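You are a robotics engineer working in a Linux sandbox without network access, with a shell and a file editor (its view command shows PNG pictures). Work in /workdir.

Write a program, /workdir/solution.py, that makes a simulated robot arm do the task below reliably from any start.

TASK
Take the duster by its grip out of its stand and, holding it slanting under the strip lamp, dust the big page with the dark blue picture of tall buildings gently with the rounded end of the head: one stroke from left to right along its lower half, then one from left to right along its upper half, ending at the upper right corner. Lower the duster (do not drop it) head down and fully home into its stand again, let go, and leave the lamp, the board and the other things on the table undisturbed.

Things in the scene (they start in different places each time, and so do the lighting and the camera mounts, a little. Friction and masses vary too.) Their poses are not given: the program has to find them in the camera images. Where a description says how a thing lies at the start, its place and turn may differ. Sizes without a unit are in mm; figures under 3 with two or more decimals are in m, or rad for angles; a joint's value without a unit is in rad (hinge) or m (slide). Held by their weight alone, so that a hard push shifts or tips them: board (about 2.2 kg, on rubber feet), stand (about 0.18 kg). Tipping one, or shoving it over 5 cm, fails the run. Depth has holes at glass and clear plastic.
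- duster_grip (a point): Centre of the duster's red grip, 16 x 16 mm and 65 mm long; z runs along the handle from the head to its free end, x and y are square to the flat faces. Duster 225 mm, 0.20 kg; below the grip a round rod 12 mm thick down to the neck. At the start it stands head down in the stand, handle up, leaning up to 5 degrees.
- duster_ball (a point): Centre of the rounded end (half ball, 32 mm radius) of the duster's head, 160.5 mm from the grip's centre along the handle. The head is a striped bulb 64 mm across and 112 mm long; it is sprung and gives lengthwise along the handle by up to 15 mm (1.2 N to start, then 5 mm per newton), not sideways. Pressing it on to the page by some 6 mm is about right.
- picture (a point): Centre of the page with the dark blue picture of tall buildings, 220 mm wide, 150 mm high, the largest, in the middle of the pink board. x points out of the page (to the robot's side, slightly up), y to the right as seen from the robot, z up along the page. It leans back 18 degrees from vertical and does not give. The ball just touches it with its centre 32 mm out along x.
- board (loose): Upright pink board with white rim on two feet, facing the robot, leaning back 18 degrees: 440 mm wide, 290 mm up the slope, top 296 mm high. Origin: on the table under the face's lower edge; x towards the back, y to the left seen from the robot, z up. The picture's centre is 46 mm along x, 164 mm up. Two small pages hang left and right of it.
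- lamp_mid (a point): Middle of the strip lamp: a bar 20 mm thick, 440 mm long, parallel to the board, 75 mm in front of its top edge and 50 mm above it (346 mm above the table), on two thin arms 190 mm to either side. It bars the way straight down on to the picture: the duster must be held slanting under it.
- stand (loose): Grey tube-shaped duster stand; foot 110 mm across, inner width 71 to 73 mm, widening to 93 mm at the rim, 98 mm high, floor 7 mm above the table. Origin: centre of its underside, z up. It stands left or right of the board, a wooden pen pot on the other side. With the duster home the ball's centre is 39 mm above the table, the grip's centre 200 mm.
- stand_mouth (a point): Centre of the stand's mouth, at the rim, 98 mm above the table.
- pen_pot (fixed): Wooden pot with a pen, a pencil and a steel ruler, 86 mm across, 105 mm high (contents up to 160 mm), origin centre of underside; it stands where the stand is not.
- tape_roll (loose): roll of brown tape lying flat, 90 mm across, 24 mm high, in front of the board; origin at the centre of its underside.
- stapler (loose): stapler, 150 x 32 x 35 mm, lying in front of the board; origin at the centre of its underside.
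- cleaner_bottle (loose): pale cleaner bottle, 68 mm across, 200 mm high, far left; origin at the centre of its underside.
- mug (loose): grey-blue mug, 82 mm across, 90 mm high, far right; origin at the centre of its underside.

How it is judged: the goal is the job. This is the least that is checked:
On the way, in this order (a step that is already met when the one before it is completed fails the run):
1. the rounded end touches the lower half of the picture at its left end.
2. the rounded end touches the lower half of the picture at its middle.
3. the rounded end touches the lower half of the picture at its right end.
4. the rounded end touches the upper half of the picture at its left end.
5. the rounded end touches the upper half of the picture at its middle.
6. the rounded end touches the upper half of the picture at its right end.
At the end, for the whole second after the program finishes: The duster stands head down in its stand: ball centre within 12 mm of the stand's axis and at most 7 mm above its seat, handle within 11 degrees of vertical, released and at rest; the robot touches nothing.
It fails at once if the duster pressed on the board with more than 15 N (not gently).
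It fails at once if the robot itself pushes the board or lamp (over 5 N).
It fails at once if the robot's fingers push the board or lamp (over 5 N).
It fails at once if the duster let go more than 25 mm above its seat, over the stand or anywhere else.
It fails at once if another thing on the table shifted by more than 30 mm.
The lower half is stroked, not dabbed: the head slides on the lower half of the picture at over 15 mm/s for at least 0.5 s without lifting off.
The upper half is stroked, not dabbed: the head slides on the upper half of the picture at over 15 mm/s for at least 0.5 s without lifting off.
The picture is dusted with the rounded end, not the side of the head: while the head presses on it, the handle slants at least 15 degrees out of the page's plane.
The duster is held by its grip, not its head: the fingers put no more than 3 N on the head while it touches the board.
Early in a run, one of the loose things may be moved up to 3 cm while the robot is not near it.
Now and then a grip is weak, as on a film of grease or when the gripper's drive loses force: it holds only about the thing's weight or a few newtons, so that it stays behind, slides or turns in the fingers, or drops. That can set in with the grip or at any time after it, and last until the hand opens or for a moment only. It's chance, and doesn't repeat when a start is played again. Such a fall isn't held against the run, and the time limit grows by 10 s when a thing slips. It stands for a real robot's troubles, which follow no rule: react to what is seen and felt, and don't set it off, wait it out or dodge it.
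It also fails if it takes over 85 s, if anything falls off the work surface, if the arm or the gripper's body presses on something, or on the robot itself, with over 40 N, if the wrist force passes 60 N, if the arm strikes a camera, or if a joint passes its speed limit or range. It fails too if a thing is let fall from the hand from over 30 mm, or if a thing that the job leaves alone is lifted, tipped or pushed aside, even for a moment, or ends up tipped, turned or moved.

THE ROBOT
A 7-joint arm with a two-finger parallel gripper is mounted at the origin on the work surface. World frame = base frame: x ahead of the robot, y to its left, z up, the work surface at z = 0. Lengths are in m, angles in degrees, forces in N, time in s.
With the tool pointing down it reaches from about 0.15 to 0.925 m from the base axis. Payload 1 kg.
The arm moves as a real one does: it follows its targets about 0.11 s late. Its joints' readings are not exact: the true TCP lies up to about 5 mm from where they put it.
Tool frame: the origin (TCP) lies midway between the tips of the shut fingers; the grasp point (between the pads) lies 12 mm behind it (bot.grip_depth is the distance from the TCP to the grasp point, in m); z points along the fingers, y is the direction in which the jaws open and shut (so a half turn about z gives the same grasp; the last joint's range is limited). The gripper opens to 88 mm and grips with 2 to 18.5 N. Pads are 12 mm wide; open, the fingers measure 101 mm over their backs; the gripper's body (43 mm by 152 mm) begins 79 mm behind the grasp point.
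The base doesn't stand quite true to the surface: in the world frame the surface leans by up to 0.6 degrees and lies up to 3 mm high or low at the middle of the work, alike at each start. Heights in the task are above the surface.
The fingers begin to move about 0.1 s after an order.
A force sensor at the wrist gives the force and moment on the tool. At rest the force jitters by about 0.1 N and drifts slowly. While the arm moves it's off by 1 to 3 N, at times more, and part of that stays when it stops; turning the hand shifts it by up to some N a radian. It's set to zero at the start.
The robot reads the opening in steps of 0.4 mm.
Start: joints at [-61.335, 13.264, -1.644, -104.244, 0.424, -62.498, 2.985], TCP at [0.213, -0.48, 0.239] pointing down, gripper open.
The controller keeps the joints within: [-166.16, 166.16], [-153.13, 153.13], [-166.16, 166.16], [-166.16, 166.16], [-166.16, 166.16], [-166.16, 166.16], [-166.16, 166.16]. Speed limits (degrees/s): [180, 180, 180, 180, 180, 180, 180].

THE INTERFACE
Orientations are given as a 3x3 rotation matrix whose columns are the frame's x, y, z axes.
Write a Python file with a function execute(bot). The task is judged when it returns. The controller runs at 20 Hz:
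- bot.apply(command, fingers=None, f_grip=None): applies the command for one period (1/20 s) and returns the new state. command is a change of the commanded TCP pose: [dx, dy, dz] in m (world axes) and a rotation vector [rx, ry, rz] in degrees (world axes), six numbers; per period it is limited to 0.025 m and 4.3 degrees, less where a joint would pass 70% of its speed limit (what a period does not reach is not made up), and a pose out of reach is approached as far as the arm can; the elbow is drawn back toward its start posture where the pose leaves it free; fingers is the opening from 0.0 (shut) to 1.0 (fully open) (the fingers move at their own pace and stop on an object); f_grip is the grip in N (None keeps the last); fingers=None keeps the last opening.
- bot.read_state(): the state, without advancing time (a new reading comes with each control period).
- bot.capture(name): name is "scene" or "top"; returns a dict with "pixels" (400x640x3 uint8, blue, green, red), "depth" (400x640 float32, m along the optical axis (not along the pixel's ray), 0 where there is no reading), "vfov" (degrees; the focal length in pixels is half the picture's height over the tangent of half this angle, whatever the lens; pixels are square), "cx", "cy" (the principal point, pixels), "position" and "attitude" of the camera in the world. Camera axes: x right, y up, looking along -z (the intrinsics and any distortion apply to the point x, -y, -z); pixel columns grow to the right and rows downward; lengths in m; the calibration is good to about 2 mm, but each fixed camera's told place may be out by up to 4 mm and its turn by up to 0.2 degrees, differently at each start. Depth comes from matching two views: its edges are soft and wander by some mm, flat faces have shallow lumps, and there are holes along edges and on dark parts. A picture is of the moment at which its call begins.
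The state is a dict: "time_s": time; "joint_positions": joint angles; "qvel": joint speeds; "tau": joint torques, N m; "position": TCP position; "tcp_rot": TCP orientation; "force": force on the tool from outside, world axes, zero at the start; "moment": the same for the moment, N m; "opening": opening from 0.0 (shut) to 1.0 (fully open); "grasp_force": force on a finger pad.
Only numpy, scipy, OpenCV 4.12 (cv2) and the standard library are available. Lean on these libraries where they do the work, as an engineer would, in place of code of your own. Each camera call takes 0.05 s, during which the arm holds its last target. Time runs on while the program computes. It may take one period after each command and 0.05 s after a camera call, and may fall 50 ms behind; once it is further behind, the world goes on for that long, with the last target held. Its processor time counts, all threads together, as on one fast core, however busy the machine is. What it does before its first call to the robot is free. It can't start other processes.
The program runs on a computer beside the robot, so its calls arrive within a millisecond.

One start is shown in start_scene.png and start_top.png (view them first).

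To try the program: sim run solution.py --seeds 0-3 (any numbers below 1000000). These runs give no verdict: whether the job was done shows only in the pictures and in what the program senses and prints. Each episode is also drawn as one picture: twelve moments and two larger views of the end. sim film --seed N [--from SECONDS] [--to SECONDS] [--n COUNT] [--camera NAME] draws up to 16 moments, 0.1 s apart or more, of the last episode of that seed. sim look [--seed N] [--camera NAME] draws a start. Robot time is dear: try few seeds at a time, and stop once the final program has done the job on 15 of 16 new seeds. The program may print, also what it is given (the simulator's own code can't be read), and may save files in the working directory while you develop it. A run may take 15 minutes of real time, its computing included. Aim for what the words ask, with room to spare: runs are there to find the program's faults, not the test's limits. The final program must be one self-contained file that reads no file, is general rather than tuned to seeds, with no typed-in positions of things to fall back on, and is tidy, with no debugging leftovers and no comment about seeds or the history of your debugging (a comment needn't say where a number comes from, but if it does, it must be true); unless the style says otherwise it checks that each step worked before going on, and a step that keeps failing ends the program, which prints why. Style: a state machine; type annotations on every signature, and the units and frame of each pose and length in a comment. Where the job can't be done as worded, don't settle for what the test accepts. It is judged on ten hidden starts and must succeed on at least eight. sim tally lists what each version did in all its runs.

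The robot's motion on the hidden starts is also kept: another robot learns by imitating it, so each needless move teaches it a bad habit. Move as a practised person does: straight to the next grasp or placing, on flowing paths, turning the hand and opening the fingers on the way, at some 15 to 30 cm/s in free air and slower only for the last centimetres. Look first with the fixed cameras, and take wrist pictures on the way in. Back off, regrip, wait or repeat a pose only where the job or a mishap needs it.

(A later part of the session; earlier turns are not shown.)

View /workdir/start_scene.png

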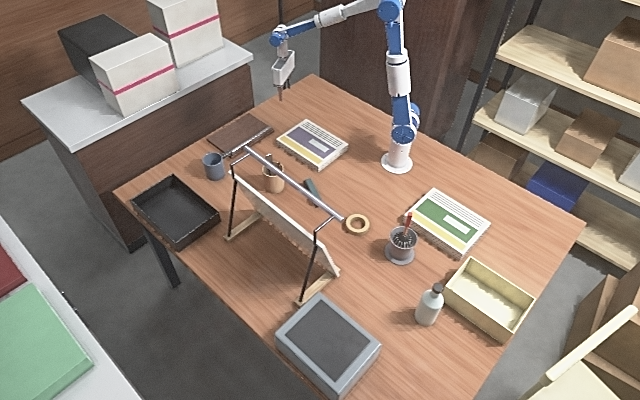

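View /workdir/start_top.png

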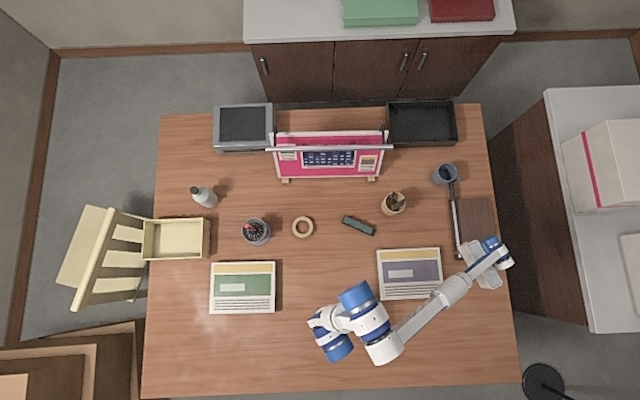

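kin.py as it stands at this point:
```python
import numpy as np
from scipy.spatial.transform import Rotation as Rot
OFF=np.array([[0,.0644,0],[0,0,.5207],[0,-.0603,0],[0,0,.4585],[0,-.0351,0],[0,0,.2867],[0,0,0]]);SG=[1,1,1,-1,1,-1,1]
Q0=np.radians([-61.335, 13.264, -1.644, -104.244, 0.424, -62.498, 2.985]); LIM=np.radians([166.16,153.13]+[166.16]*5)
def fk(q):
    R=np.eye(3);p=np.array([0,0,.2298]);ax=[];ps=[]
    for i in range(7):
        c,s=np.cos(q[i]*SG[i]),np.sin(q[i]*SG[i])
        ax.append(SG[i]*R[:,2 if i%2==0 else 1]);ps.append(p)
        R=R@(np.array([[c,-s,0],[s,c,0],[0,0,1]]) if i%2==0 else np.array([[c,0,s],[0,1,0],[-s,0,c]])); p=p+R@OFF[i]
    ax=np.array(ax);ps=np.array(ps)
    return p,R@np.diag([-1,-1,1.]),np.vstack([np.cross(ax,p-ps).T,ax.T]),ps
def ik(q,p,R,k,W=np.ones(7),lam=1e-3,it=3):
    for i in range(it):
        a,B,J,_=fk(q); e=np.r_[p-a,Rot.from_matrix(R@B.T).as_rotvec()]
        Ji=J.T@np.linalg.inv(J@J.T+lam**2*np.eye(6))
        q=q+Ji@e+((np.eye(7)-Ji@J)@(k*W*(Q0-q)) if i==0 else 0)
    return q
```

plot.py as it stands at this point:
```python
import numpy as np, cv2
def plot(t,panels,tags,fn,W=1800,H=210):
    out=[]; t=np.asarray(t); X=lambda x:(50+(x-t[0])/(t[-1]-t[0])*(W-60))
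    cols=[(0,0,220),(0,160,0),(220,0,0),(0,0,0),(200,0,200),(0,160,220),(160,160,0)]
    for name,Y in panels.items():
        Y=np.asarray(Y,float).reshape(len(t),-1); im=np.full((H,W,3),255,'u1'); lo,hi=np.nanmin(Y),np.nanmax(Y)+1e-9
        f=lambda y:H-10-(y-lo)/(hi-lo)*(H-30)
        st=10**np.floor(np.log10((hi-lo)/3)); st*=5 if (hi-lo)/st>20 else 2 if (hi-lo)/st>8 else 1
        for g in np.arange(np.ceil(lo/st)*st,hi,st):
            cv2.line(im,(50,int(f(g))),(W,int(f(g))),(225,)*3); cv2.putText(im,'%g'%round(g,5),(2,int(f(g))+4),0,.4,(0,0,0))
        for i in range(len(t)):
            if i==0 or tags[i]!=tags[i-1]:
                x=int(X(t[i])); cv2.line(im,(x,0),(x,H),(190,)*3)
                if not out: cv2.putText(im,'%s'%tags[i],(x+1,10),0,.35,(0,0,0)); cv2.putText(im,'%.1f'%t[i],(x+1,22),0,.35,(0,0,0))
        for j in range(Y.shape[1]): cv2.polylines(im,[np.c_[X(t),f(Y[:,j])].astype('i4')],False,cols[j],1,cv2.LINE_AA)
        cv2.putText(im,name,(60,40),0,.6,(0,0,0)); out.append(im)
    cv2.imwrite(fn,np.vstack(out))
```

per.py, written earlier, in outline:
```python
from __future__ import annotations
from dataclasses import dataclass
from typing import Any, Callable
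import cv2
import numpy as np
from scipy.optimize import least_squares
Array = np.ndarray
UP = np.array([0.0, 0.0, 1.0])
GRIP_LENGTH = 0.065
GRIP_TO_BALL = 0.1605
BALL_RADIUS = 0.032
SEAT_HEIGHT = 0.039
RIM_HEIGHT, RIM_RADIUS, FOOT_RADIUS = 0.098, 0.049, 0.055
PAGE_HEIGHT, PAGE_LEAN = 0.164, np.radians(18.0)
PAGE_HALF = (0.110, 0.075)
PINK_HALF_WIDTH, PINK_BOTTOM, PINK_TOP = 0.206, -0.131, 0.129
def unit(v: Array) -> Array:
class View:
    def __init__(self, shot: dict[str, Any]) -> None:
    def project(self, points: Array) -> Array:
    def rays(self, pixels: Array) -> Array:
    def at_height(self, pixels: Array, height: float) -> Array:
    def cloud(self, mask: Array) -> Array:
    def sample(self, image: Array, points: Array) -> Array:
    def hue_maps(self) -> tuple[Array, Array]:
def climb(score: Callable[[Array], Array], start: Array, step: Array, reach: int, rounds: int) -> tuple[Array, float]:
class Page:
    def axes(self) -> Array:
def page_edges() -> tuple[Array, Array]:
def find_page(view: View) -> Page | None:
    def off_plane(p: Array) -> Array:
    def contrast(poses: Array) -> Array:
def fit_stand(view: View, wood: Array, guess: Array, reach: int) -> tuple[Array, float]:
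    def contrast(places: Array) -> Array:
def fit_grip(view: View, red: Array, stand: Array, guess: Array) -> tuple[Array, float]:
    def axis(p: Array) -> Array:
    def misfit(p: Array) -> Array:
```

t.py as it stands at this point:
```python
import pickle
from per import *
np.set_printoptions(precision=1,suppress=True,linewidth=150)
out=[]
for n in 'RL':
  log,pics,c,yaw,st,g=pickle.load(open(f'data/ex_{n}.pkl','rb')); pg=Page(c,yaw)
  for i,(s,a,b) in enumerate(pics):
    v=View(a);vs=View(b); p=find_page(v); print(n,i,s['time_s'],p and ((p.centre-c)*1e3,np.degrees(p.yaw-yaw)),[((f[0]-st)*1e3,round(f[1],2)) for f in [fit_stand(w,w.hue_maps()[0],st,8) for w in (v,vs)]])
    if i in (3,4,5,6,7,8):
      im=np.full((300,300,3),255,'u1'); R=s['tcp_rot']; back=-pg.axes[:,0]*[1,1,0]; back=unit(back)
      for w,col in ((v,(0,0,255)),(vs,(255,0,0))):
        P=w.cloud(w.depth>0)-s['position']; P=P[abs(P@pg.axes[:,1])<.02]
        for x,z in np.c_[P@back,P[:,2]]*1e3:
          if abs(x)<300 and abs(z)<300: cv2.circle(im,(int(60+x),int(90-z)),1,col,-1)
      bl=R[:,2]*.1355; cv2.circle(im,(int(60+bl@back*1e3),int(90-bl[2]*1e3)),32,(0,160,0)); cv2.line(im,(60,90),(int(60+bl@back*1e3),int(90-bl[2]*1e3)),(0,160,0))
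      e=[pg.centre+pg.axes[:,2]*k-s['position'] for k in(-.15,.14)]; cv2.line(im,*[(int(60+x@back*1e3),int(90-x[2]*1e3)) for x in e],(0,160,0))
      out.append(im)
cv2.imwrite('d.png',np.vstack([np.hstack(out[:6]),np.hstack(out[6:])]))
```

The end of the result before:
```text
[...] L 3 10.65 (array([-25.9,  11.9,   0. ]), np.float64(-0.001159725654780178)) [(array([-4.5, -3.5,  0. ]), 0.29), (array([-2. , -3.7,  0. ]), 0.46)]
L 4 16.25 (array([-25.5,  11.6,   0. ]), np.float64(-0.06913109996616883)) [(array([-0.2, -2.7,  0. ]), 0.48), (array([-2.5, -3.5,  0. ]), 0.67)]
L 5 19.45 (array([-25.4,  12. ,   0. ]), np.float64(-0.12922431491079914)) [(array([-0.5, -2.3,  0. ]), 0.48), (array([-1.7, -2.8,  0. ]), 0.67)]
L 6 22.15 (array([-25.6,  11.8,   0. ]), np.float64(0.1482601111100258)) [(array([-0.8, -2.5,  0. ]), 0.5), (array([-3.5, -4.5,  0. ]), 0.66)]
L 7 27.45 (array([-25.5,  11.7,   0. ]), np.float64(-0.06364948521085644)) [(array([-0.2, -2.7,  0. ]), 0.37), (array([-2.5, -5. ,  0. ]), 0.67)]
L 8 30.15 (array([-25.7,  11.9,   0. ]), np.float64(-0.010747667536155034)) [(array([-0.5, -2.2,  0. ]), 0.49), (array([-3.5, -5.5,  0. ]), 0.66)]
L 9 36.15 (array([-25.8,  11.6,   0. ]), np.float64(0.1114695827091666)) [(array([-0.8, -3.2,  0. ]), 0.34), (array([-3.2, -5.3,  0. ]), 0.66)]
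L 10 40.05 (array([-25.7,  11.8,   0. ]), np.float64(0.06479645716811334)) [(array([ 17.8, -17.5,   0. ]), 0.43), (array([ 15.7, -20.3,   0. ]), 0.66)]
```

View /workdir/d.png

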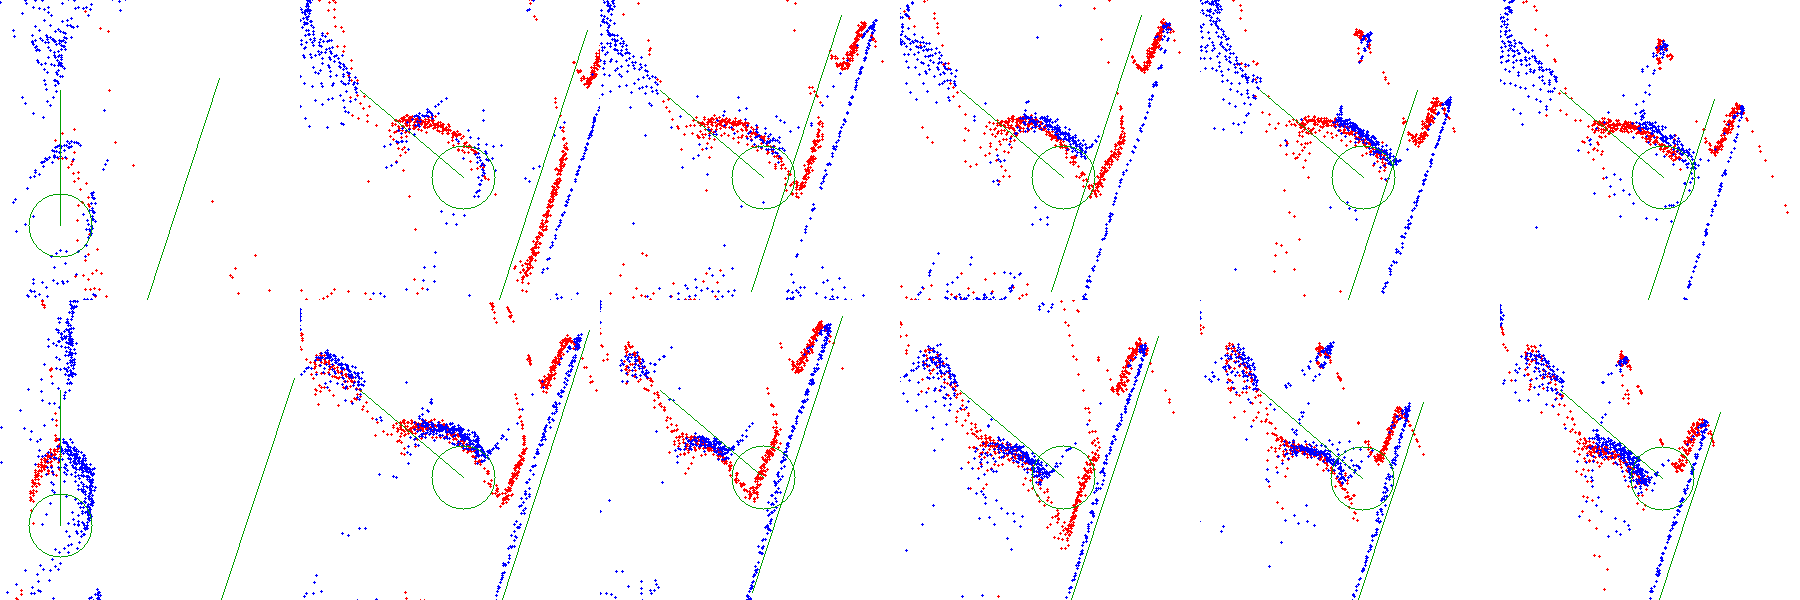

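```bash
cd /workdir; cat > mot.py <<'E'

from scipy.interpolate import BSpline
from scipy.spatial.transform import Rotation
PERIOD = 0.05
CRUISE, ACCELERATION, TURN_RADIUS = 0.28, 0.7, 0.2
HAND_DOWN = Rotation.from_matrix(np.diag([1.0, -1.0, -1.0]))


def attitude(pose: Array) -> Rotation:
    return Rotation.from_rotvec([pose[3], pose[4], 0.0]) * Rotation.from_rotvec(pose[5] * UP) * HAND_DOWN


def tilt_to(direction: Array) -> Array:
    axis = np.cross(UP, direction)
    return (axis / np.sinc(np.arccos(np.clip(direction[2], -1, 1)) / np.pi))[:2]


class Path:
    def __init__(self, corners: list[Array], speed: float = CRUISE, end_speed: float = 0.02) -> None:
        degree = min(2, len(corners) - 1)
        knots = np.r_[[0.0] * degree, np.linspace(0, 1, len(corners) - degree + 1), [1.0] * degree]
        poses = BSpline(knots, np.array(corners), degree)(np.linspace(0, 1, 300))
        weights = np.array([1, 1, 1, TURN_RADIUS, TURN_RADIUS, TURN_RADIUS])
        lengths = np.r_[0, np.cumsum(np.linalg.norm(np.diff(poses, axis=0) * weights, axis=1) + 1e-9)]
        self.marks = np.linspace(0, lengths[-1], 120)
        self.poses = np.stack([np.interp(self.marks, lengths, column) for column in poses.T], 1)
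        gap = self.marks[1]
        bend = np.pad(np.linalg.norm(np.diff(self.poses[:, :3], 2, axis=0), axis=1) / gap ** 2, 1)
        caps = np.minimum(np.sqrt(ACCELERATION / (bend + 1e-6)), end_speed + 4.0 * (self.marks[-1] - self.marks)).clip(None, speed)
        reserve = 2 * ACCELERATION * self.marks
        self.speeds = np.sqrt(np.minimum.accumulate((caps ** 2 + reserve)[::-1])[::-1] - reserve)
        self.done = 0.0

    @property
    def left(self) -> float:
        return self.marks[-1] - self.done

    def pose(self) -> Array:
        return np.array([np.interp(self.done, self.marks, column) for column in self.poses.T])
E
cat > sweep.py <<'E'
import sys
exec(open('per.py').read()+open('mot.py').read())
from kin import fk,ik,Q0,LIM
from multiprocessing import Pool
np.set_printoptions(precision=0,suppress=True,linewidth=170)
L=.1355
def run(a):
    seed,e,az,fol,sgn=a; r=np.random.default_rng(seed)
    pg=Page(np.array([r.uniform(.52,.68),r.uniform(-.15,.12),.164]),r.uniform(-.14,.14)); side=1 if seed%2 else -1
    st=np.array([r.uniform(.42,.55),side*r.uniform(.28,.42),0])
    back=np.array([np.cos(pg.yaw),np.sin(pg.yaw),0]); left=np.cross(UP,back)
    spin=pg.yaw+(-np.pi/2 if side<0 else sgn*np.pi/2)
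    def at(o,y,z):
        b=pg.centre+pg.axes@[o+.032,y,z]; A=pg.yaw+fol*(np.arctan2(b[1],b[0])-pg.yaw)-np.radians(az)
        h=np.array([-np.cos(A)*np.cos(e),-np.sin(A)*np.cos(e),np.sin(e)]); return np.r_[b,tilt_to(h),spin-pg.yaw+A]
    s0=np.r_[.213,-.48,.239-L,0,0,np.radians(-66)]; G=lambda z:np.r_[st+z*UP,0,0,spin]
    lane=lambda p:np.r_[p[:3]-back*max(0,(p[:3]-pg.centre)@back+.13),p[3:]]
    A=at(.015,-.095,-.038); mid=lane(G(.18)); mid[3:]=(A[3:]+mid[3:]*2)/3
    segs=[Path([s0,(s0+G(.2))/2,G(.15),G(.04)]),Path([G(.04),G(.2),mid,at(.09,-.095,-.038),A]),Path([A,at(0,-.095,-.038),at(0,0,-.038),at(0,.097,-.038)],.12),
      Path([at(0,.097,-.038),at(.03,.097,-.03),at(.03,-.095,.04),at(0,-.095,.04)],.22),Path([at(0,-.095,.04),at(0,0,.04),at(0,.097,.055)],.12),Path([at(0,.097,.055),at(.09,.097,.04),mid,G(.2),G(.04)])]
    q=Q0.copy(); out=[];Q=[]
    for P in segs:
        v=0;m=0;tr=0
        while P.left>0:
            v=min(v+.035,np.interp(P.done,P.marks,P.speeds)); P.done+=v*.05; x=P.pose(); R=attitude(x).as_matrix()
            q2=ik(q,x[:3]-R[:,2]*L,R,.002,it=2); m=max(m,abs(q2-q).max()*20); tr+=abs(q2-q).sum(); q=q2; Q.append(q)
        out+=[m,tr]
    Q=np.array(Q); return np.degrees(np.r_[out[::2],sum(out[1::2]),abs(Q).max(0)])
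with Pool(4) as p:
  for e in (40,45,50):
    for az,fol in ((0,0),(-10,0),(0,.5),(-8,.5),(0,1)):
      for sgn,seeds in ((-1,range(0,24,2)),(-1,range(1,24,2)),(1,range(1,24,2))):
        o=np.array(p.map(run,[(s,np.radians(e),az,fol,sgn) for s in seeds])); print(e,az,fol,'RL'[seeds[0]],sgn,'vmax',o[:,:6].max(0),'travel %.0f'%o[:,6].mean(),'qmax',o[:,7:].max(0))
E
OMP_NUM_THREADS=1 OPENBLAS_NUM_THREADS=1 python3 sweep.py
```

```text
40 0 0 R -1 vmax [ 61. 436. 142. 171.  69. 205.] travel 1455 qmax [106.  51. 114. 153. 163.  82. 215.]
40 0 0 L -1 vmax [ 75. 110.  83. 124. 110. 103.] travel 1614 qmax [ 94.  59. 100. 156. 148.  86. 272.]
40 0 0 L 1 vmax [ 33. 133.  75. 227.  72.  76.] travel 1497 qmax [ 95.  62. 101. 157. 150.  90.  98.]
40 -10 0 R -1 vmax [ 61. 117. 134. 135.  59.  69.] travel 1347 qmax [105.  42. 104. 150. 163.  83. 216.]
40 -10 0 L -1 vmax [ 75. 343. 106. 199.  61. 181.] travel 1768 qmax [130.  59. 115. 156. 163.  87. 292.]
40 -10 0 L 1 vmax [ 33. 338.  90. 186.  63. 166.] travel 1564 qmax [130.  59. 116. 156. 160.  88. 184.]
40 0 0.5 R -1 vmax [ 61. 350.  98. 142. 195. 301.] travel 1320 qmax [ 61.  43.  66. 150. 112.  78. 163.]
40 0 0.5 L -1 vmax [ 75. 121.  41.  73.  45.  84.] travel 1459 qmax [ 90.  58.  96. 155. 141.  85. 266.]
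40 0 0.5 L 1 vmax [ 33. 117.  42. 104.  47.  78.] travel 1318 qmax [ 90.  55.  99. 156. 139.  84.  88.]
40 -8 0.5 R -1 vmax [ 61. 354. 108. 123.  22.  57.] travel 1154 qmax [ 61.  33.  50. 148. 113.  74.  67.]
40 -8 0.5 L -1 vmax [ 75. 623.  75. 151.  41. 401.] travel 1692 qmax [126.  62. 116. 152. 204.  90. 319.]
40 -8 0.5 L 1 vmax [  33. 2544.   59.  186.   40.  181.] travel 1573 qmax [126.  49. 124. 152. 205.  79. 199.]
40 0 1 R -1 vmax [  61.  348.   66. 1353.   19.  514.] travel 1320 qmax [110.  53. 103. 150. 138.  92.  95.]
40 0 1 L -1 vmax [ 75.  88.  30.  99.  16. 279.] travel 1379 qmax [ 95.  41. 127. 156.  33.  77. 164.]
40 0 1 L 1 vmax [ 33.  88.  31. 103.  12.  57.] travel 1149 qmax [ 77.  39.  68. 156.  29.  74.  96.]
45 0 0 R -1 vmax [ 61.  83. 100. 136.  33.  51.] travel 1253 qmax [ 61.  46.  79. 148.  65.  73. 105.]
45 0 0 L -1 vmax [ 75.  88. 843. 389.  61. 128.] travel 1753 qmax [ 95.  62.  95. 151. 211.  89. 309.]
45 0 0 L 1 vmax [ 33.  94. 602. 434.  48.  81.] travel 1529 qmax [ 84.  61. 111. 152. 166.  90. 180.]
45 -10 0 R -1 vmax [ 61.  66.  67. 100.  32.  55.] travel 1154 qmax [ 61.  39.  70. 146.  66.  73.  84.]
45 -10 0 L -1 vmax [ 75. 142. 778. 222.  67. 163.] travel 1912 qmax [ 62.  33.  96. 149.  71.  74. 171.]
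45 -10 0 L 1 vmax [ 33. 145. 640. 213.  59.  94.] travel 1701 qmax [ 81.  39. 111. 149. 193.  74. 191.]
45 0 0.5 R -1 vmax [61. 70. 38. 76. 16. 53.] travel 1041 qmax [ 61.  36.  67. 147.  60.  73.  81.]
45 0 0.5 L -1 vmax [ 75.  87. 296. 159.  22.  81.] travel 1501 qmax [ 61.  36.  84. 150.  61.  79. 165.]
45 0 0.5 L 1 vmax [ 33.  83. 409. 290.  24.  80.] travel 1357 qmax [ 88.  35. 113. 151. 168.  77. 161.]
45 -8 0.5 R -1 vmax [61. 55. 28. 65. 17. 50.] travel 991 qmax [ 61.  31.  53. 145.  65.  73.  68.]
45 -8 0.5 L -1 vmax [ 75. 114.  80. 200.  24.  95.] travel 1659 qmax [ 61.  34.  80. 147.  71.  74. 166.]
45 -8 0.5 L 1 vmax [ 33. 113. 149. 264.  24.  96.] travel 1486 qmax [ 61.  34.  66. 148.  72.  74. 180.]
45 0 1 R -1 vmax [61. 55. 33. 85. 16. 56.] travel 938 qmax [ 86.  34.  77. 147.  61.  74.  79.]
45 0 1 L -1 vmax [ 75.  82.  41. 118.  12. 658.] travel 1340 qmax [ 91.  38. 133. 151.  34.  79. 164.]
45 0 1 L 1 vmax [ 33.  85.  41. 142.   9.  53.] travel 1094 qmax [ 72.  36.  60. 151.  26.  75.  93.]
50 0 0 R -1 vmax [61. 76. 46. 69. 25. 46.] travel 1094 qmax [ 61.  41.  77. 144.  50.  73. 110.]
50 0 0 L -1 vmax [ 75.  67.  82. 193.  34. 112.] travel 1588 qmax [ 84.  33. 124. 146.  56.  78. 183.]
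50 0 0 L 1 vmax [ 33.  67.  71. 110.  34.  63.] travel 1407 qmax [ 61.  32.  76. 147.  52.  77. 158.]
50 -10 0 R -1 vmax [61. 62. 41. 64. 26. 49.] travel 1040 qmax [ 61.  36.  69. 143.  52.  73.  91.]
50 -10 0 L -1 vmax [ 75.  96.  62. 129.  33. 378.] travel 1675 qmax [ 84.  30. 126. 144.  61.  75. 164.]
50 -10 0 L 1 vmax [ 33.  98.  83. 162.  35.  75.] travel 1506 qmax [ 70.  30.  92. 144.  54.  75. 174.]
50 0 0.5 R -1 vmax [61. 65. 20. 29. 14. 48.] travel 934 qmax [ 61.  34.  67. 143.  41.  73.  90.]
50 0 0.5 L -1 vmax [ 75.  76.  35.  50.  18. 321.] travel 1385 qmax [ 85.  33. 126. 146.  31.  78. 164.]
50 0 0.5 L 1 vmax [33. 78. 35. 54. 17. 49.] travel 1175 qmax [ 61.  32.  65. 146.  30.  76. 129.]
50 -8 0.5 R -1 vmax [61. 55. 21. 39. 16. 45.] travel 908 qmax [ 61.  29.  57. 142.  49.  74.  70.]
50 -8 0.5 L -1 vmax [ 75.  87.  33.  66.  18. 133.] travel 1462 qmax [ 84.  31. 124. 143.  47.  75. 164.]
50 -8 0.5 L 1 vmax [33. 85. 43. 81. 18. 61.] travel 1276 qmax [ 61.  31.  67. 143.  47.  75. 155.]
50 0 1 R -1 vmax [61. 52. 24. 75. 11. 55.] travel 914 qmax [ 74.  31.  65. 143.  46.  74. 111.]
50 0 1 L -1 vmax [ 75.  85.  19.  42.  10. 233.] travel 1254 qmax [ 83.  34. 124. 146.  30.  76. 164.]
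50 0 1 L 1 vmax [33. 90. 20. 34.  8. 52.] travel 1023 qmax [ 61.  33.  58. 146.  25.  75.  93.]
```

```bash
cd /workdir; cat per.py mot.py > ex2.py; cat >> ex2.py <<'E'

import pickle
def execute(bot):
    s=bot.read_state(); log=[]; pics=[]
    c=bot.capture('top'); pics.append((s,c,bot.capture('scene')))
    v=View(c); pg=find_page(v); st,g=find_duster(v,pg); L=GRIP_TO_BALL-.027
    C=dict(p=s['position'].copy(),R=Rotation.from_matrix(s['tcp_rot']),tag='',v=0,x=np.r_[s['position']-UP*L,0,0,np.arctan2(s['tcp_rot'][1,0],s['tcp_rot'][0,0])])
    def step(x,**k):
        R=attitude(x); p=x[:3]-R.apply([0,0,L])
        s=bot.apply(np.r_[p-C['p'],(R*C['R'].inv()).as_rotvec(degrees=True)],**k); C.update(p=p,R=R,x=x)
        log.append(dict(s,cp=p,x=x,tag=C['tag'])); return s
    def follow(tag,cs,*a,**k):
        P=Path([C['x']]+cs,*a); C['tag']=tag
        while P.left>0:
            C['v']=min(C['v']+.035,np.interp(P.done,P.marks,P.speeds)); P.done+=C['v']*.05; step(P.pose(),**k); yield P
    def go(*a,**k):
        for _ in follow(*a,**k): pass
    def hold(T,tag='h',**k):
        C['tag']=tag;C['v']=0
        for i in range(int(T*20)): step(C['x'],**k)
    def snap(): pics.append((log[-1],bot.capture('top'),bot.capture('scene')))
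    back=np.array([np.cos(pg.yaw),np.sin(pg.yaw),0]); side=np.sign(g[1]); spin=pg.yaw+side*np.pi/2
    G=lambda z:np.r_[g[:2],g[2]-GRIP_TO_BALL+z,0,0,spin]
    lane=lambda p,d:np.r_[p[:3]-back*max(0,(p[:3]-pg.centre)@back+d),p[3:]]
    for i,P in enumerate(follow('to',[lane((C['x']+G(.2))/2,.24),G(.1),G(.085)],fingers=.5)):
        if i%5==4:
            v=View(bot.capture('top')); p=find_page(v); f=fit_stand(v,v.hue_maps()[0],st,8)
            print('t %.2f'%log[-1]['time_s'],p and ((p.centre-pg.centre)[:2]*1e3).round(),((f[0]-st)[:2]*1e3).round(),round(f[1],2))
    f=fit_stand(v,v.hue_maps()[0],st,8)
    if np.linalg.norm(f[0]-st)>.006: g=g+f[0]-st; st=f[0]; go('fix',[G(.085)])
    go('down',[G(0)]); hold(.2); snap(); hold(.6,'close',fingers=0,f_grip=18.5)
    go('lift',[G(.13)]); hold(.3); snap(); pg=find_page(View(pics[-1][1]))
    e=np.radians(50)
    def at(o,y,z):
        b=pg.centre+pg.axes@[o+.032,y,z]; A=pg.yaw+.6*(np.arctan2(b[1],b[0])-pg.yaw)
        h=np.array([-np.cos(A)*np.cos(e),-np.sin(A)*np.cos(e),np.sin(e)]); return np.r_[b,tilt_to(h),A+side*np.pi/2]
    A=at(.018,-.095,-.038); mid=lane(G(.13),.13); mid[3:]=(A[3:]+mid[3:]*2)/3
    go('carry',[mid,at(.09,-.095,-.038),A]); hold(.3); snap()
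    def touch(y,z):
        m0=np.mean([l['moment'] for l in log[-4:]],0)
        for _ in follow('touch',[at(-.02,y,z)],.02):
            if np.linalg.norm(log[-1]['moment']-m0)>.15: break
        o=(log[-1]['position']+log[-1]['tcp_rot'][:,2]*L-pg.centre)@pg.axes[:,0]-.032; print('touch at',o,log[-1]['opening']*88); return o
    o=touch(-.095,-.038)-.004
    go('stroke',[at(o,-.085,-.038),at(o,0,-.038),at(o,.097,-.038)],.1); snap()
    go('ret',[at(o+.035,.097,-.03),at(o+.035,-.095,.04),at(o+.015,-.095,.04)],.22); hold(.3); snap()
    o=touch(-.095,.04)-.004
    go('stroke',[at(o,-.085,.04),at(o,0,.04),at(o,.097,.055)],.1); snap()
    go('off',[at(o+.04,.097,.05)]); hold(.3); snap()
    go('home',[at(.09,.097,.04),mid,G(.14),G(.1)]); hold(.2); snap()
    go('insert',[G(.01)],.08); go('seat',[G(-.006)],.02); hold(.3); hold(.4,'open',fingers=.5); go('up',[G(.08)]); snap()
    pickle.dump((log,pics,pg.centre,pg.yaw,st,g),open('data/e2_%d.pkl'%round(abs(g[1])*1e3),'wb'))
E
sim run ex2.py --seeds 0-2; sim run ex2.py --seeds 5; ls data
```

```text
seed 0: ran (25.4 s)
  peaks (forces smoothed over 0.04 s; joint_speed as a share of its limit): {'wrist_N': 3.46, 'joint_speed': 0.34}
  printed:
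    t 0.35 [-0.  0.] [0. 0.] 0.32
    t 0.65 [ 0. -0.] [0. 0.] 0.32
    t 0.95 [-0. -0.] [0. 0.] 0.32
    t 1.25 [-0.  0.] [0. 0.] 0.33
    t 1.55 [ 0. -0.] [0. 0.] 0.34
    t 1.85 [-0. -0.] [2. 4.] 0.27
    t 2.15 [-0. -0.] [3. 7.] 0.23
    touch at -0.0027439002723380033 15.812437585111212
    touch at -0.0025937056414492947 15.812437585111212
seed 1: ran (25.3 s)
  peaks (forces smoothed over 0.04 s; joint_speed as a share of its limit): {'wrist_N': 3.5, 'joint_speed': 0.38}
  printed:
    t 0.35 [-0.  0.] [0. 1.] 0.35
    t 0.65 [-0.  0.] [0. 1.] 0.35
    t 0.95 [-0.  0.] [0. 1.] 0.35
    t 1.25 [-0.  0.] [0. 1.] 0.36
    t 1.55 [-0.  0.] [1. 1.] 0.24
    t 1.85 [-0.  0.] [1. 2.] 0.21
    touch at -0.007689538837641351 15.435950975941896
    touch at -0.008438413944739626 15.812437585111212
seed 2: ran (24.95 s)
  peaks (forces smoothed over 0.04 s; joint_speed as a share of its limit): {'wrist_N': 3.66, 'joint_speed': 0.45}
  printed:
    t 0.35 [ 0. -0.] [-0.  0.] 0.35
    t 0.65 [ 1. -0.] [-0.  0.] 0.36
    t 0.95 [ 0. -0.] [-0.  0.] 0.36
    t 1.25 [15. 10.] [-0.  0.] 0.37
    t 1.55 [15. 10.] [-0.  0.] 0.37
    t 1.85 [15. 10.] [1. 3.] 0.26
    t 2.15 [15. 10.] [1. 3.] 0.24
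    touch at 6.678061036775179e-05 19.200817067635043
    touch at -0.0007509622175253874 18.44784384929641
seed 0 drawn, picture: /workdir/pics/film_11_0.png
seed 1 drawn, picture: /workdir/pics/film_11_1.png
seed 2 drawn, picture: /workdir/pics/film_11_2.png
3 run
seed 5: ran (27.8 s)
  peaks (forces smoothed over 0.04 s; joint_speed as a share of its limit): {'wrist_N': 3.79, 'joint_speed': 0.3}
  printed:
    t 0.35 [0. 0.] [-0.  0.] 0.36
    t 0.65 [0. 0.] [0. 0.] 0.36
    t 0.95 [-0. -0.] [0. 0.] 0.36
    t 1.25 [0. 0.] [1. 1.] 0.36
    t 1.55 [-0.  0.] [0. 0.] 0.36
    t 1.85 [-0. -0.] [-0.  0.] 0.36
    t 2.15 [-0. -0.] [0. 0.] 0.37
    t 2.45 [ 0. -0.] [1. 1.] 0.37
    t 2.75 [ 0. -0.] [0. 0.] 0.37
    t 3.05 [0. 0.] [-0.  0.] 0.37
    t 3.35 [-0. -0.] [0. 2.] 0.32
    t 3.65 [0. 0.] [ 0. 12.] 0.36
    t 3.95 [-26.  12.] [35. 30.] 0.37
    t 4.25 [-26.  12.] [ 0. -2.] 0.2
    t 4.55 [-26.  12.] [ 1. -3.] 0.26
    t 4.85 [-26.  12.] [ 0. -4.] 0.29
    touch at -0.008771923911134457 19.200817067635043
    touch at -0.009439564677610875 18.44784384929641
seed 5 drawn, picture: /workdir/pics/film_12_5.png
1 run
e2_287.pkl
e2_360.pkl
e2_364.pkl
e2_432.pkl
ex_L.pkl
ex_R.pkl
s0.pkl
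s1.pkl
s2.pkl
s3.pkl
s4.pkl
s5.pkl
```

```bash
cd /workdir; cat > t.py <<'E'
import pickle
from plot import *
from per import *
ims=[]
for n in (432,364,360,287):
  log,pics,c,yaw,st,g=pickle.load(open(f'data/e2_{n}.pkl','rb')); pg=Page(c,yaw)
  log=[l for l in log if l['time_s']>(2 if n!=287 else 5)]
  A=lambda k:np.array([l[k] for l in log])
  R=A('tcp_rot'); F=np.einsum('nij,ni->nj',R,A('force'));M=np.einsum('nij,ni->nj',R,A('moment'))
  plot(A('time_s'),dict(Ftool=F,Mtool=M,op=np.clip(A('opening')*88,14,23)),A('tag'),f'p.png',H=230); ims.append(cv2.imread('p.png'))
cv2.imwrite('pR.png',np.vstack(ims[:2]));cv2.imwrite('pL.png',np.vstack(ims[2:]))
E
python3 t.py
```

View /workdir/pR.png

View /workdir/pL.png

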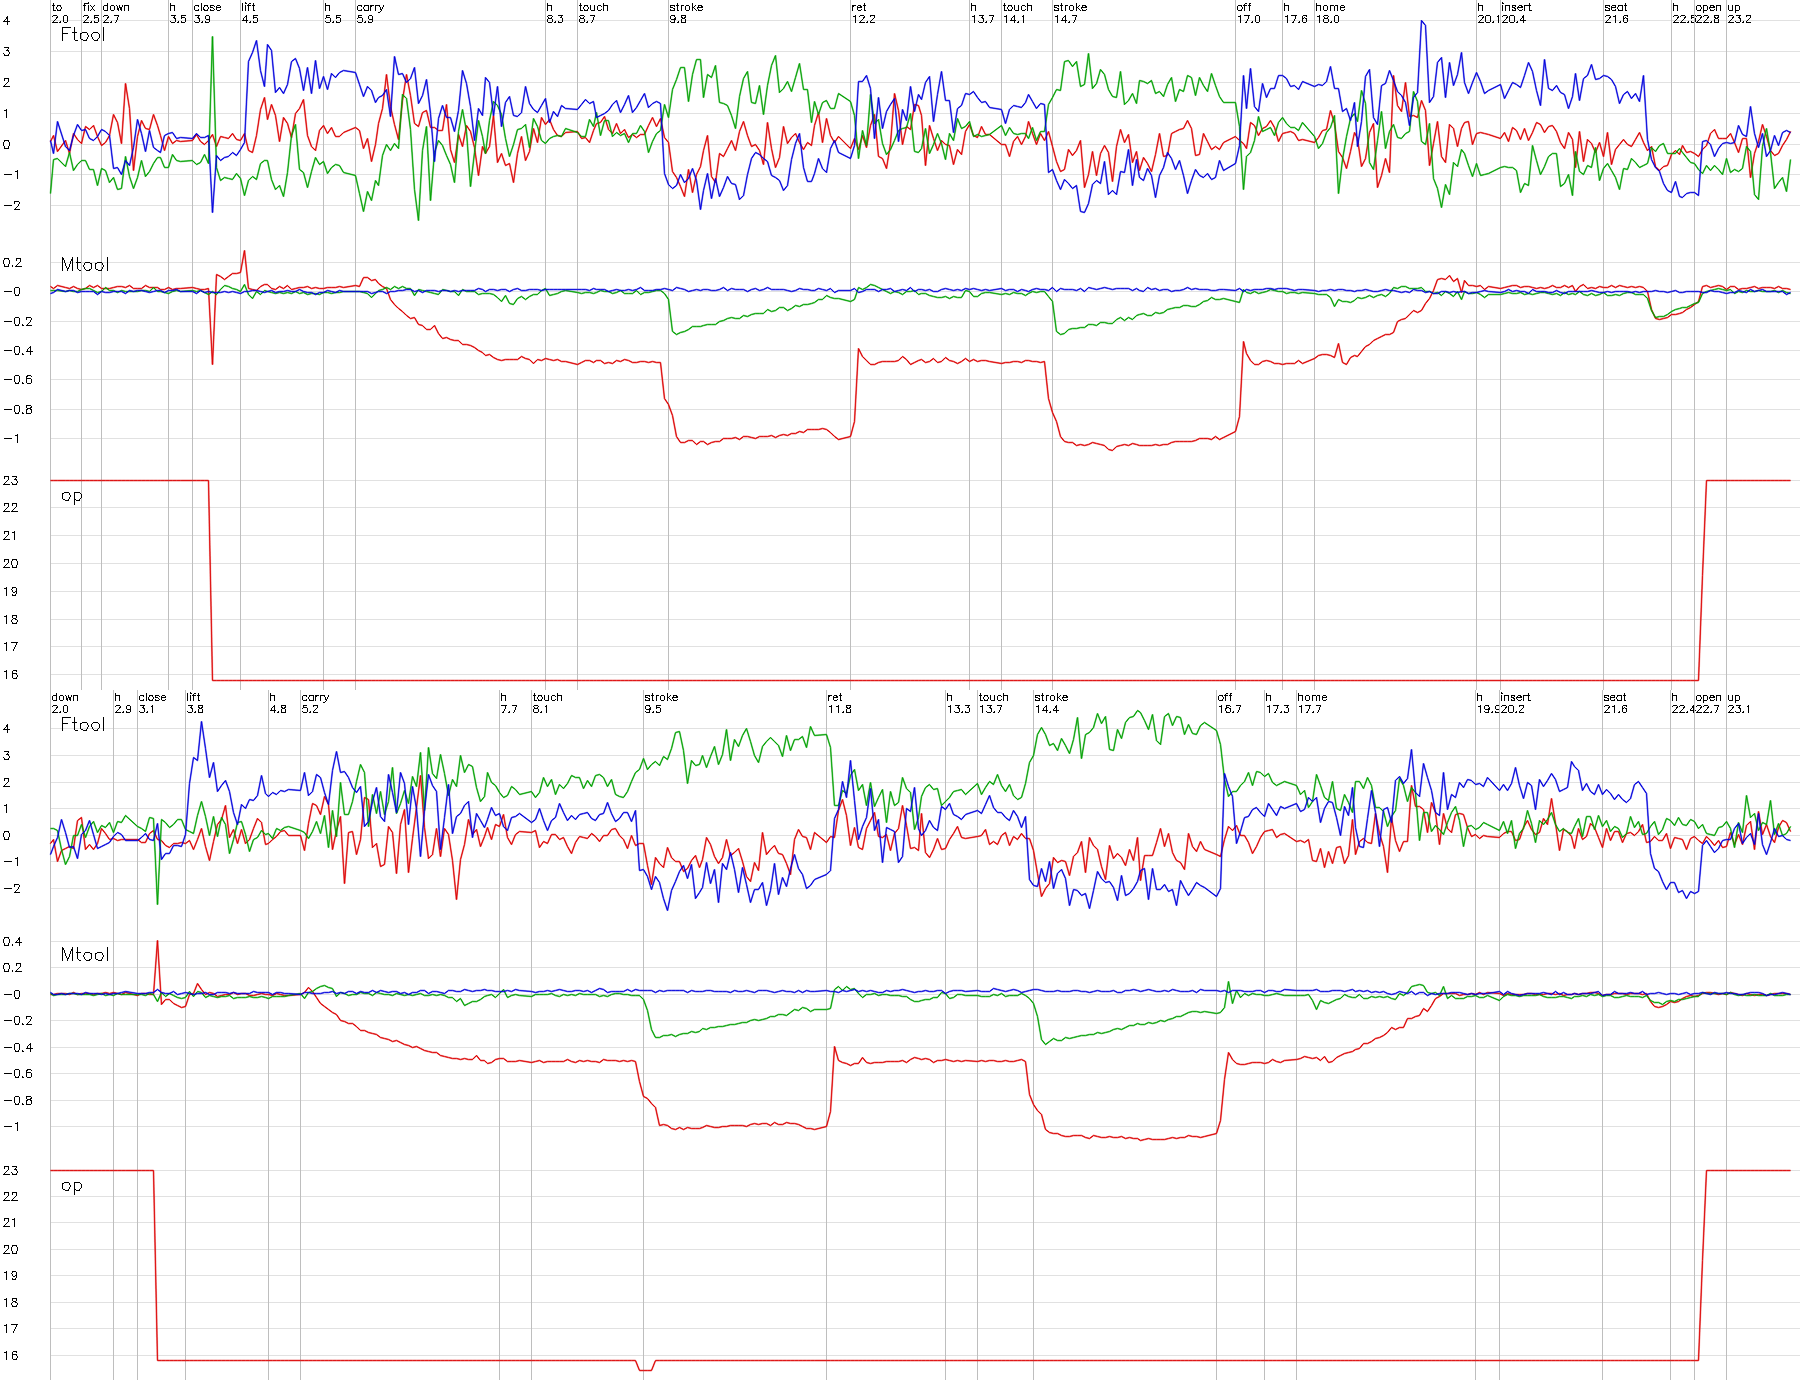

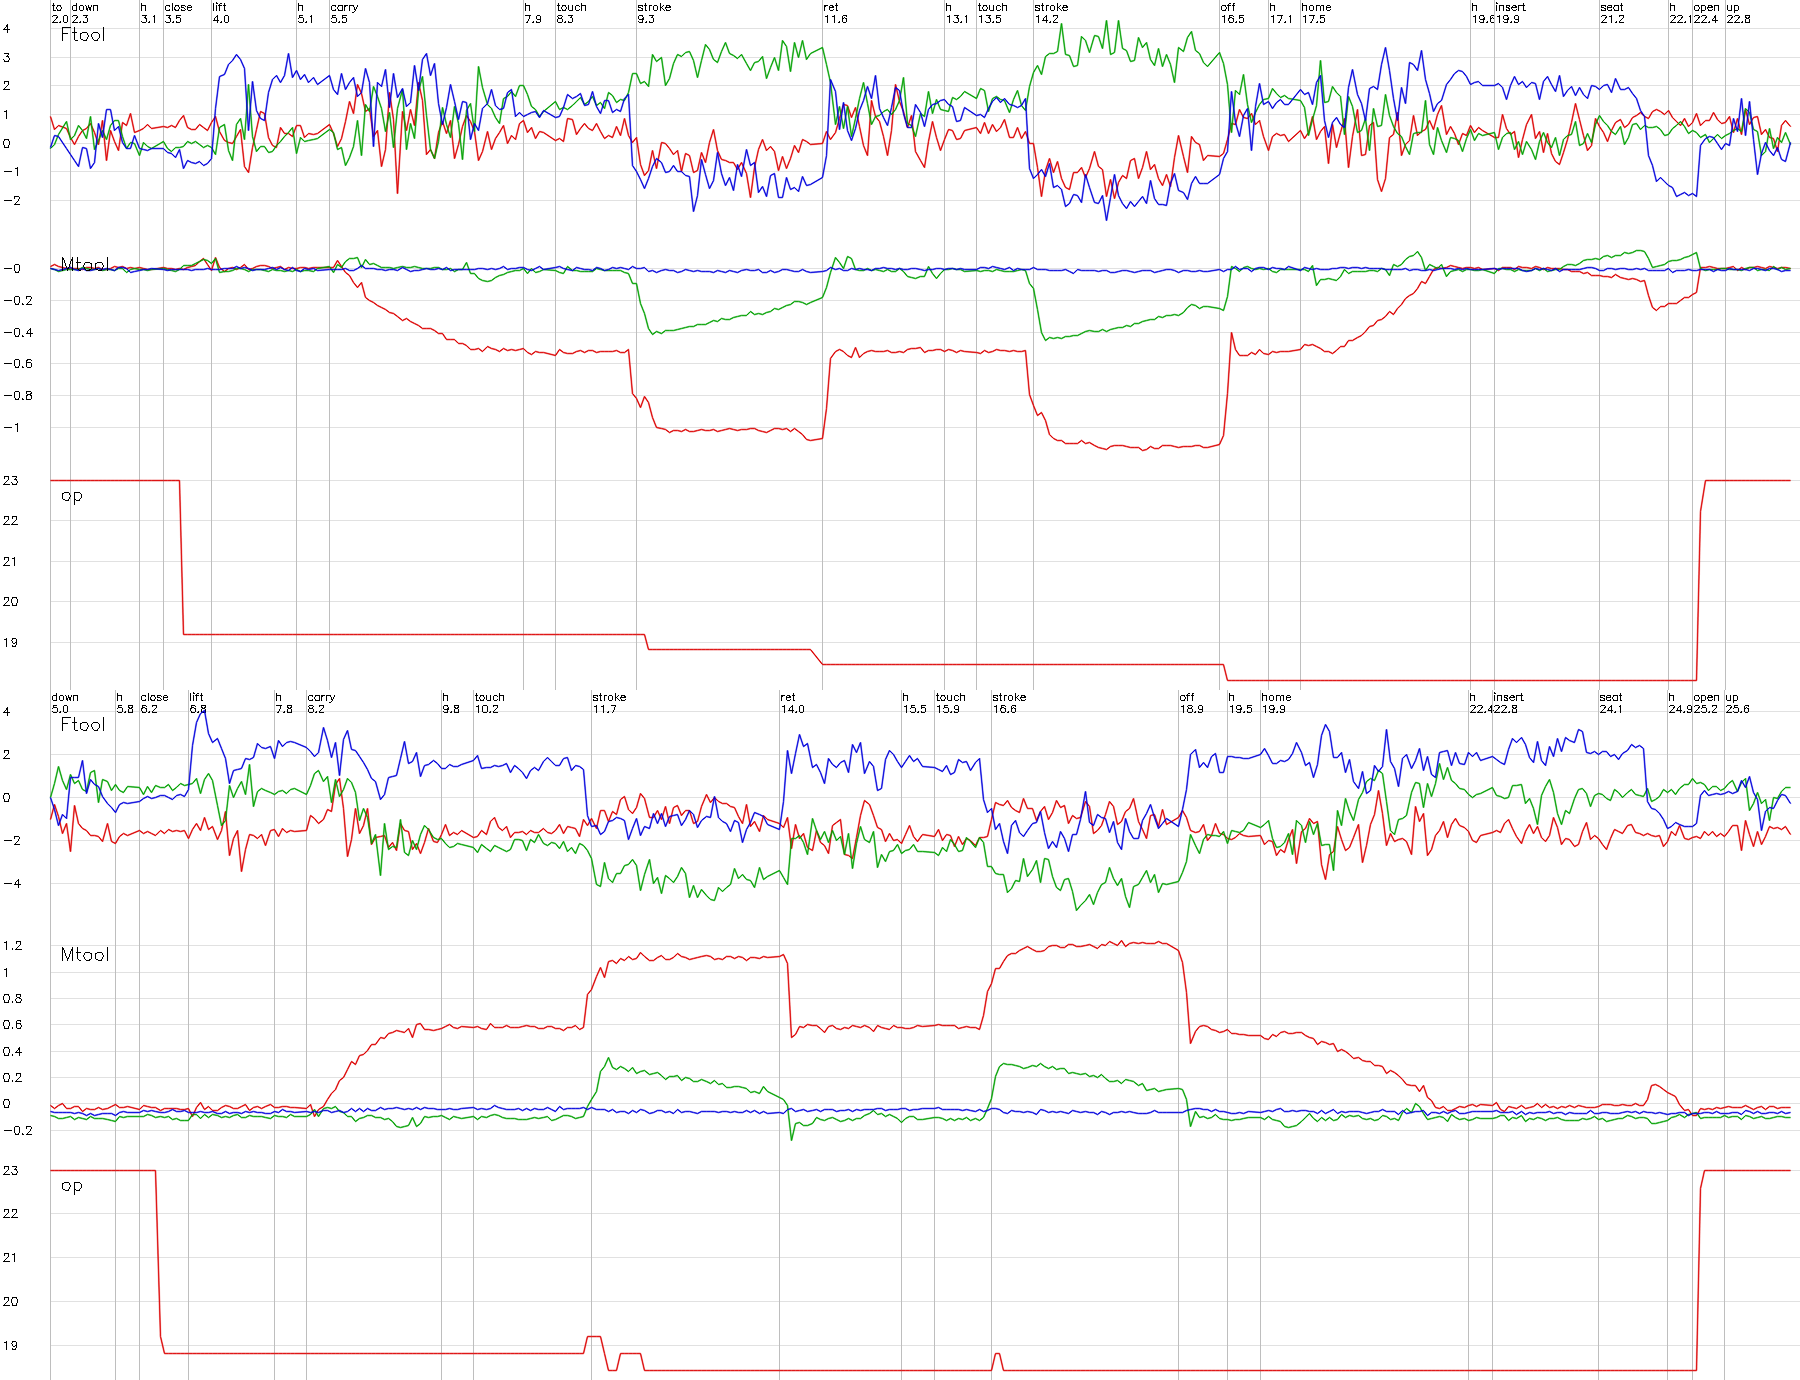

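```bash
cd /workdir; cat > t.py <<'E'
import pickle
from per import *
np.set_printoptions(precision=1,suppress=True,linewidth=150)
out=[]
for n in (432,364,360,287):
  log,pics,c,yaw,st,g=pickle.load(open(f'data/e2_{n}.pkl','rb')); pg=Page(c,yaw); row=[]
  for i in (2,3,5,7,8):
    s,a,b=pics[i]; im=np.full((260,360,3),255,'u1'); R=s['tcp_rot']; ball=s['position']+R[:,2]*.1335
    for sh,col in ((a,(0,0,255)),(b,(255,0,0))):
      w=View(sh); P=w.cloud(w.depth>0); T=P[(abs(P[:,2])<.02)&(P[:,0]>.2)&(P[:,0]<.7)&(abs(P[:,1])<.4)]; dz=np.median(T[:,2])
      P=w.origin+(P-w.origin)*w.origin[2]/(w.origin[2]-dz)
      Q=(P-ball)@R; r=np.hypot(Q[:,0],Q[:,1]); m=(r<.1)&(Q[:,2]>-.18)&(Q[:,2]<.06)
      for x,z in np.c_[-Q[m,2],r[m]]*2e3: cv2.circle(im,(int(100+x),int(250-z)),1,col,-1)
    cv2.circle(im,(100,250),64,(0,160,0)); cv2.line(im,(100,186),(260,186),(0,160,0)); cv2.line(im,(260,250),(260,186),(0,160,0)); row.append(im)
  out.append(np.hstack(row))
cv2.imwrite('d.png',np.vstack(out))
E
python3 t.py
```

View /workdir/d.png

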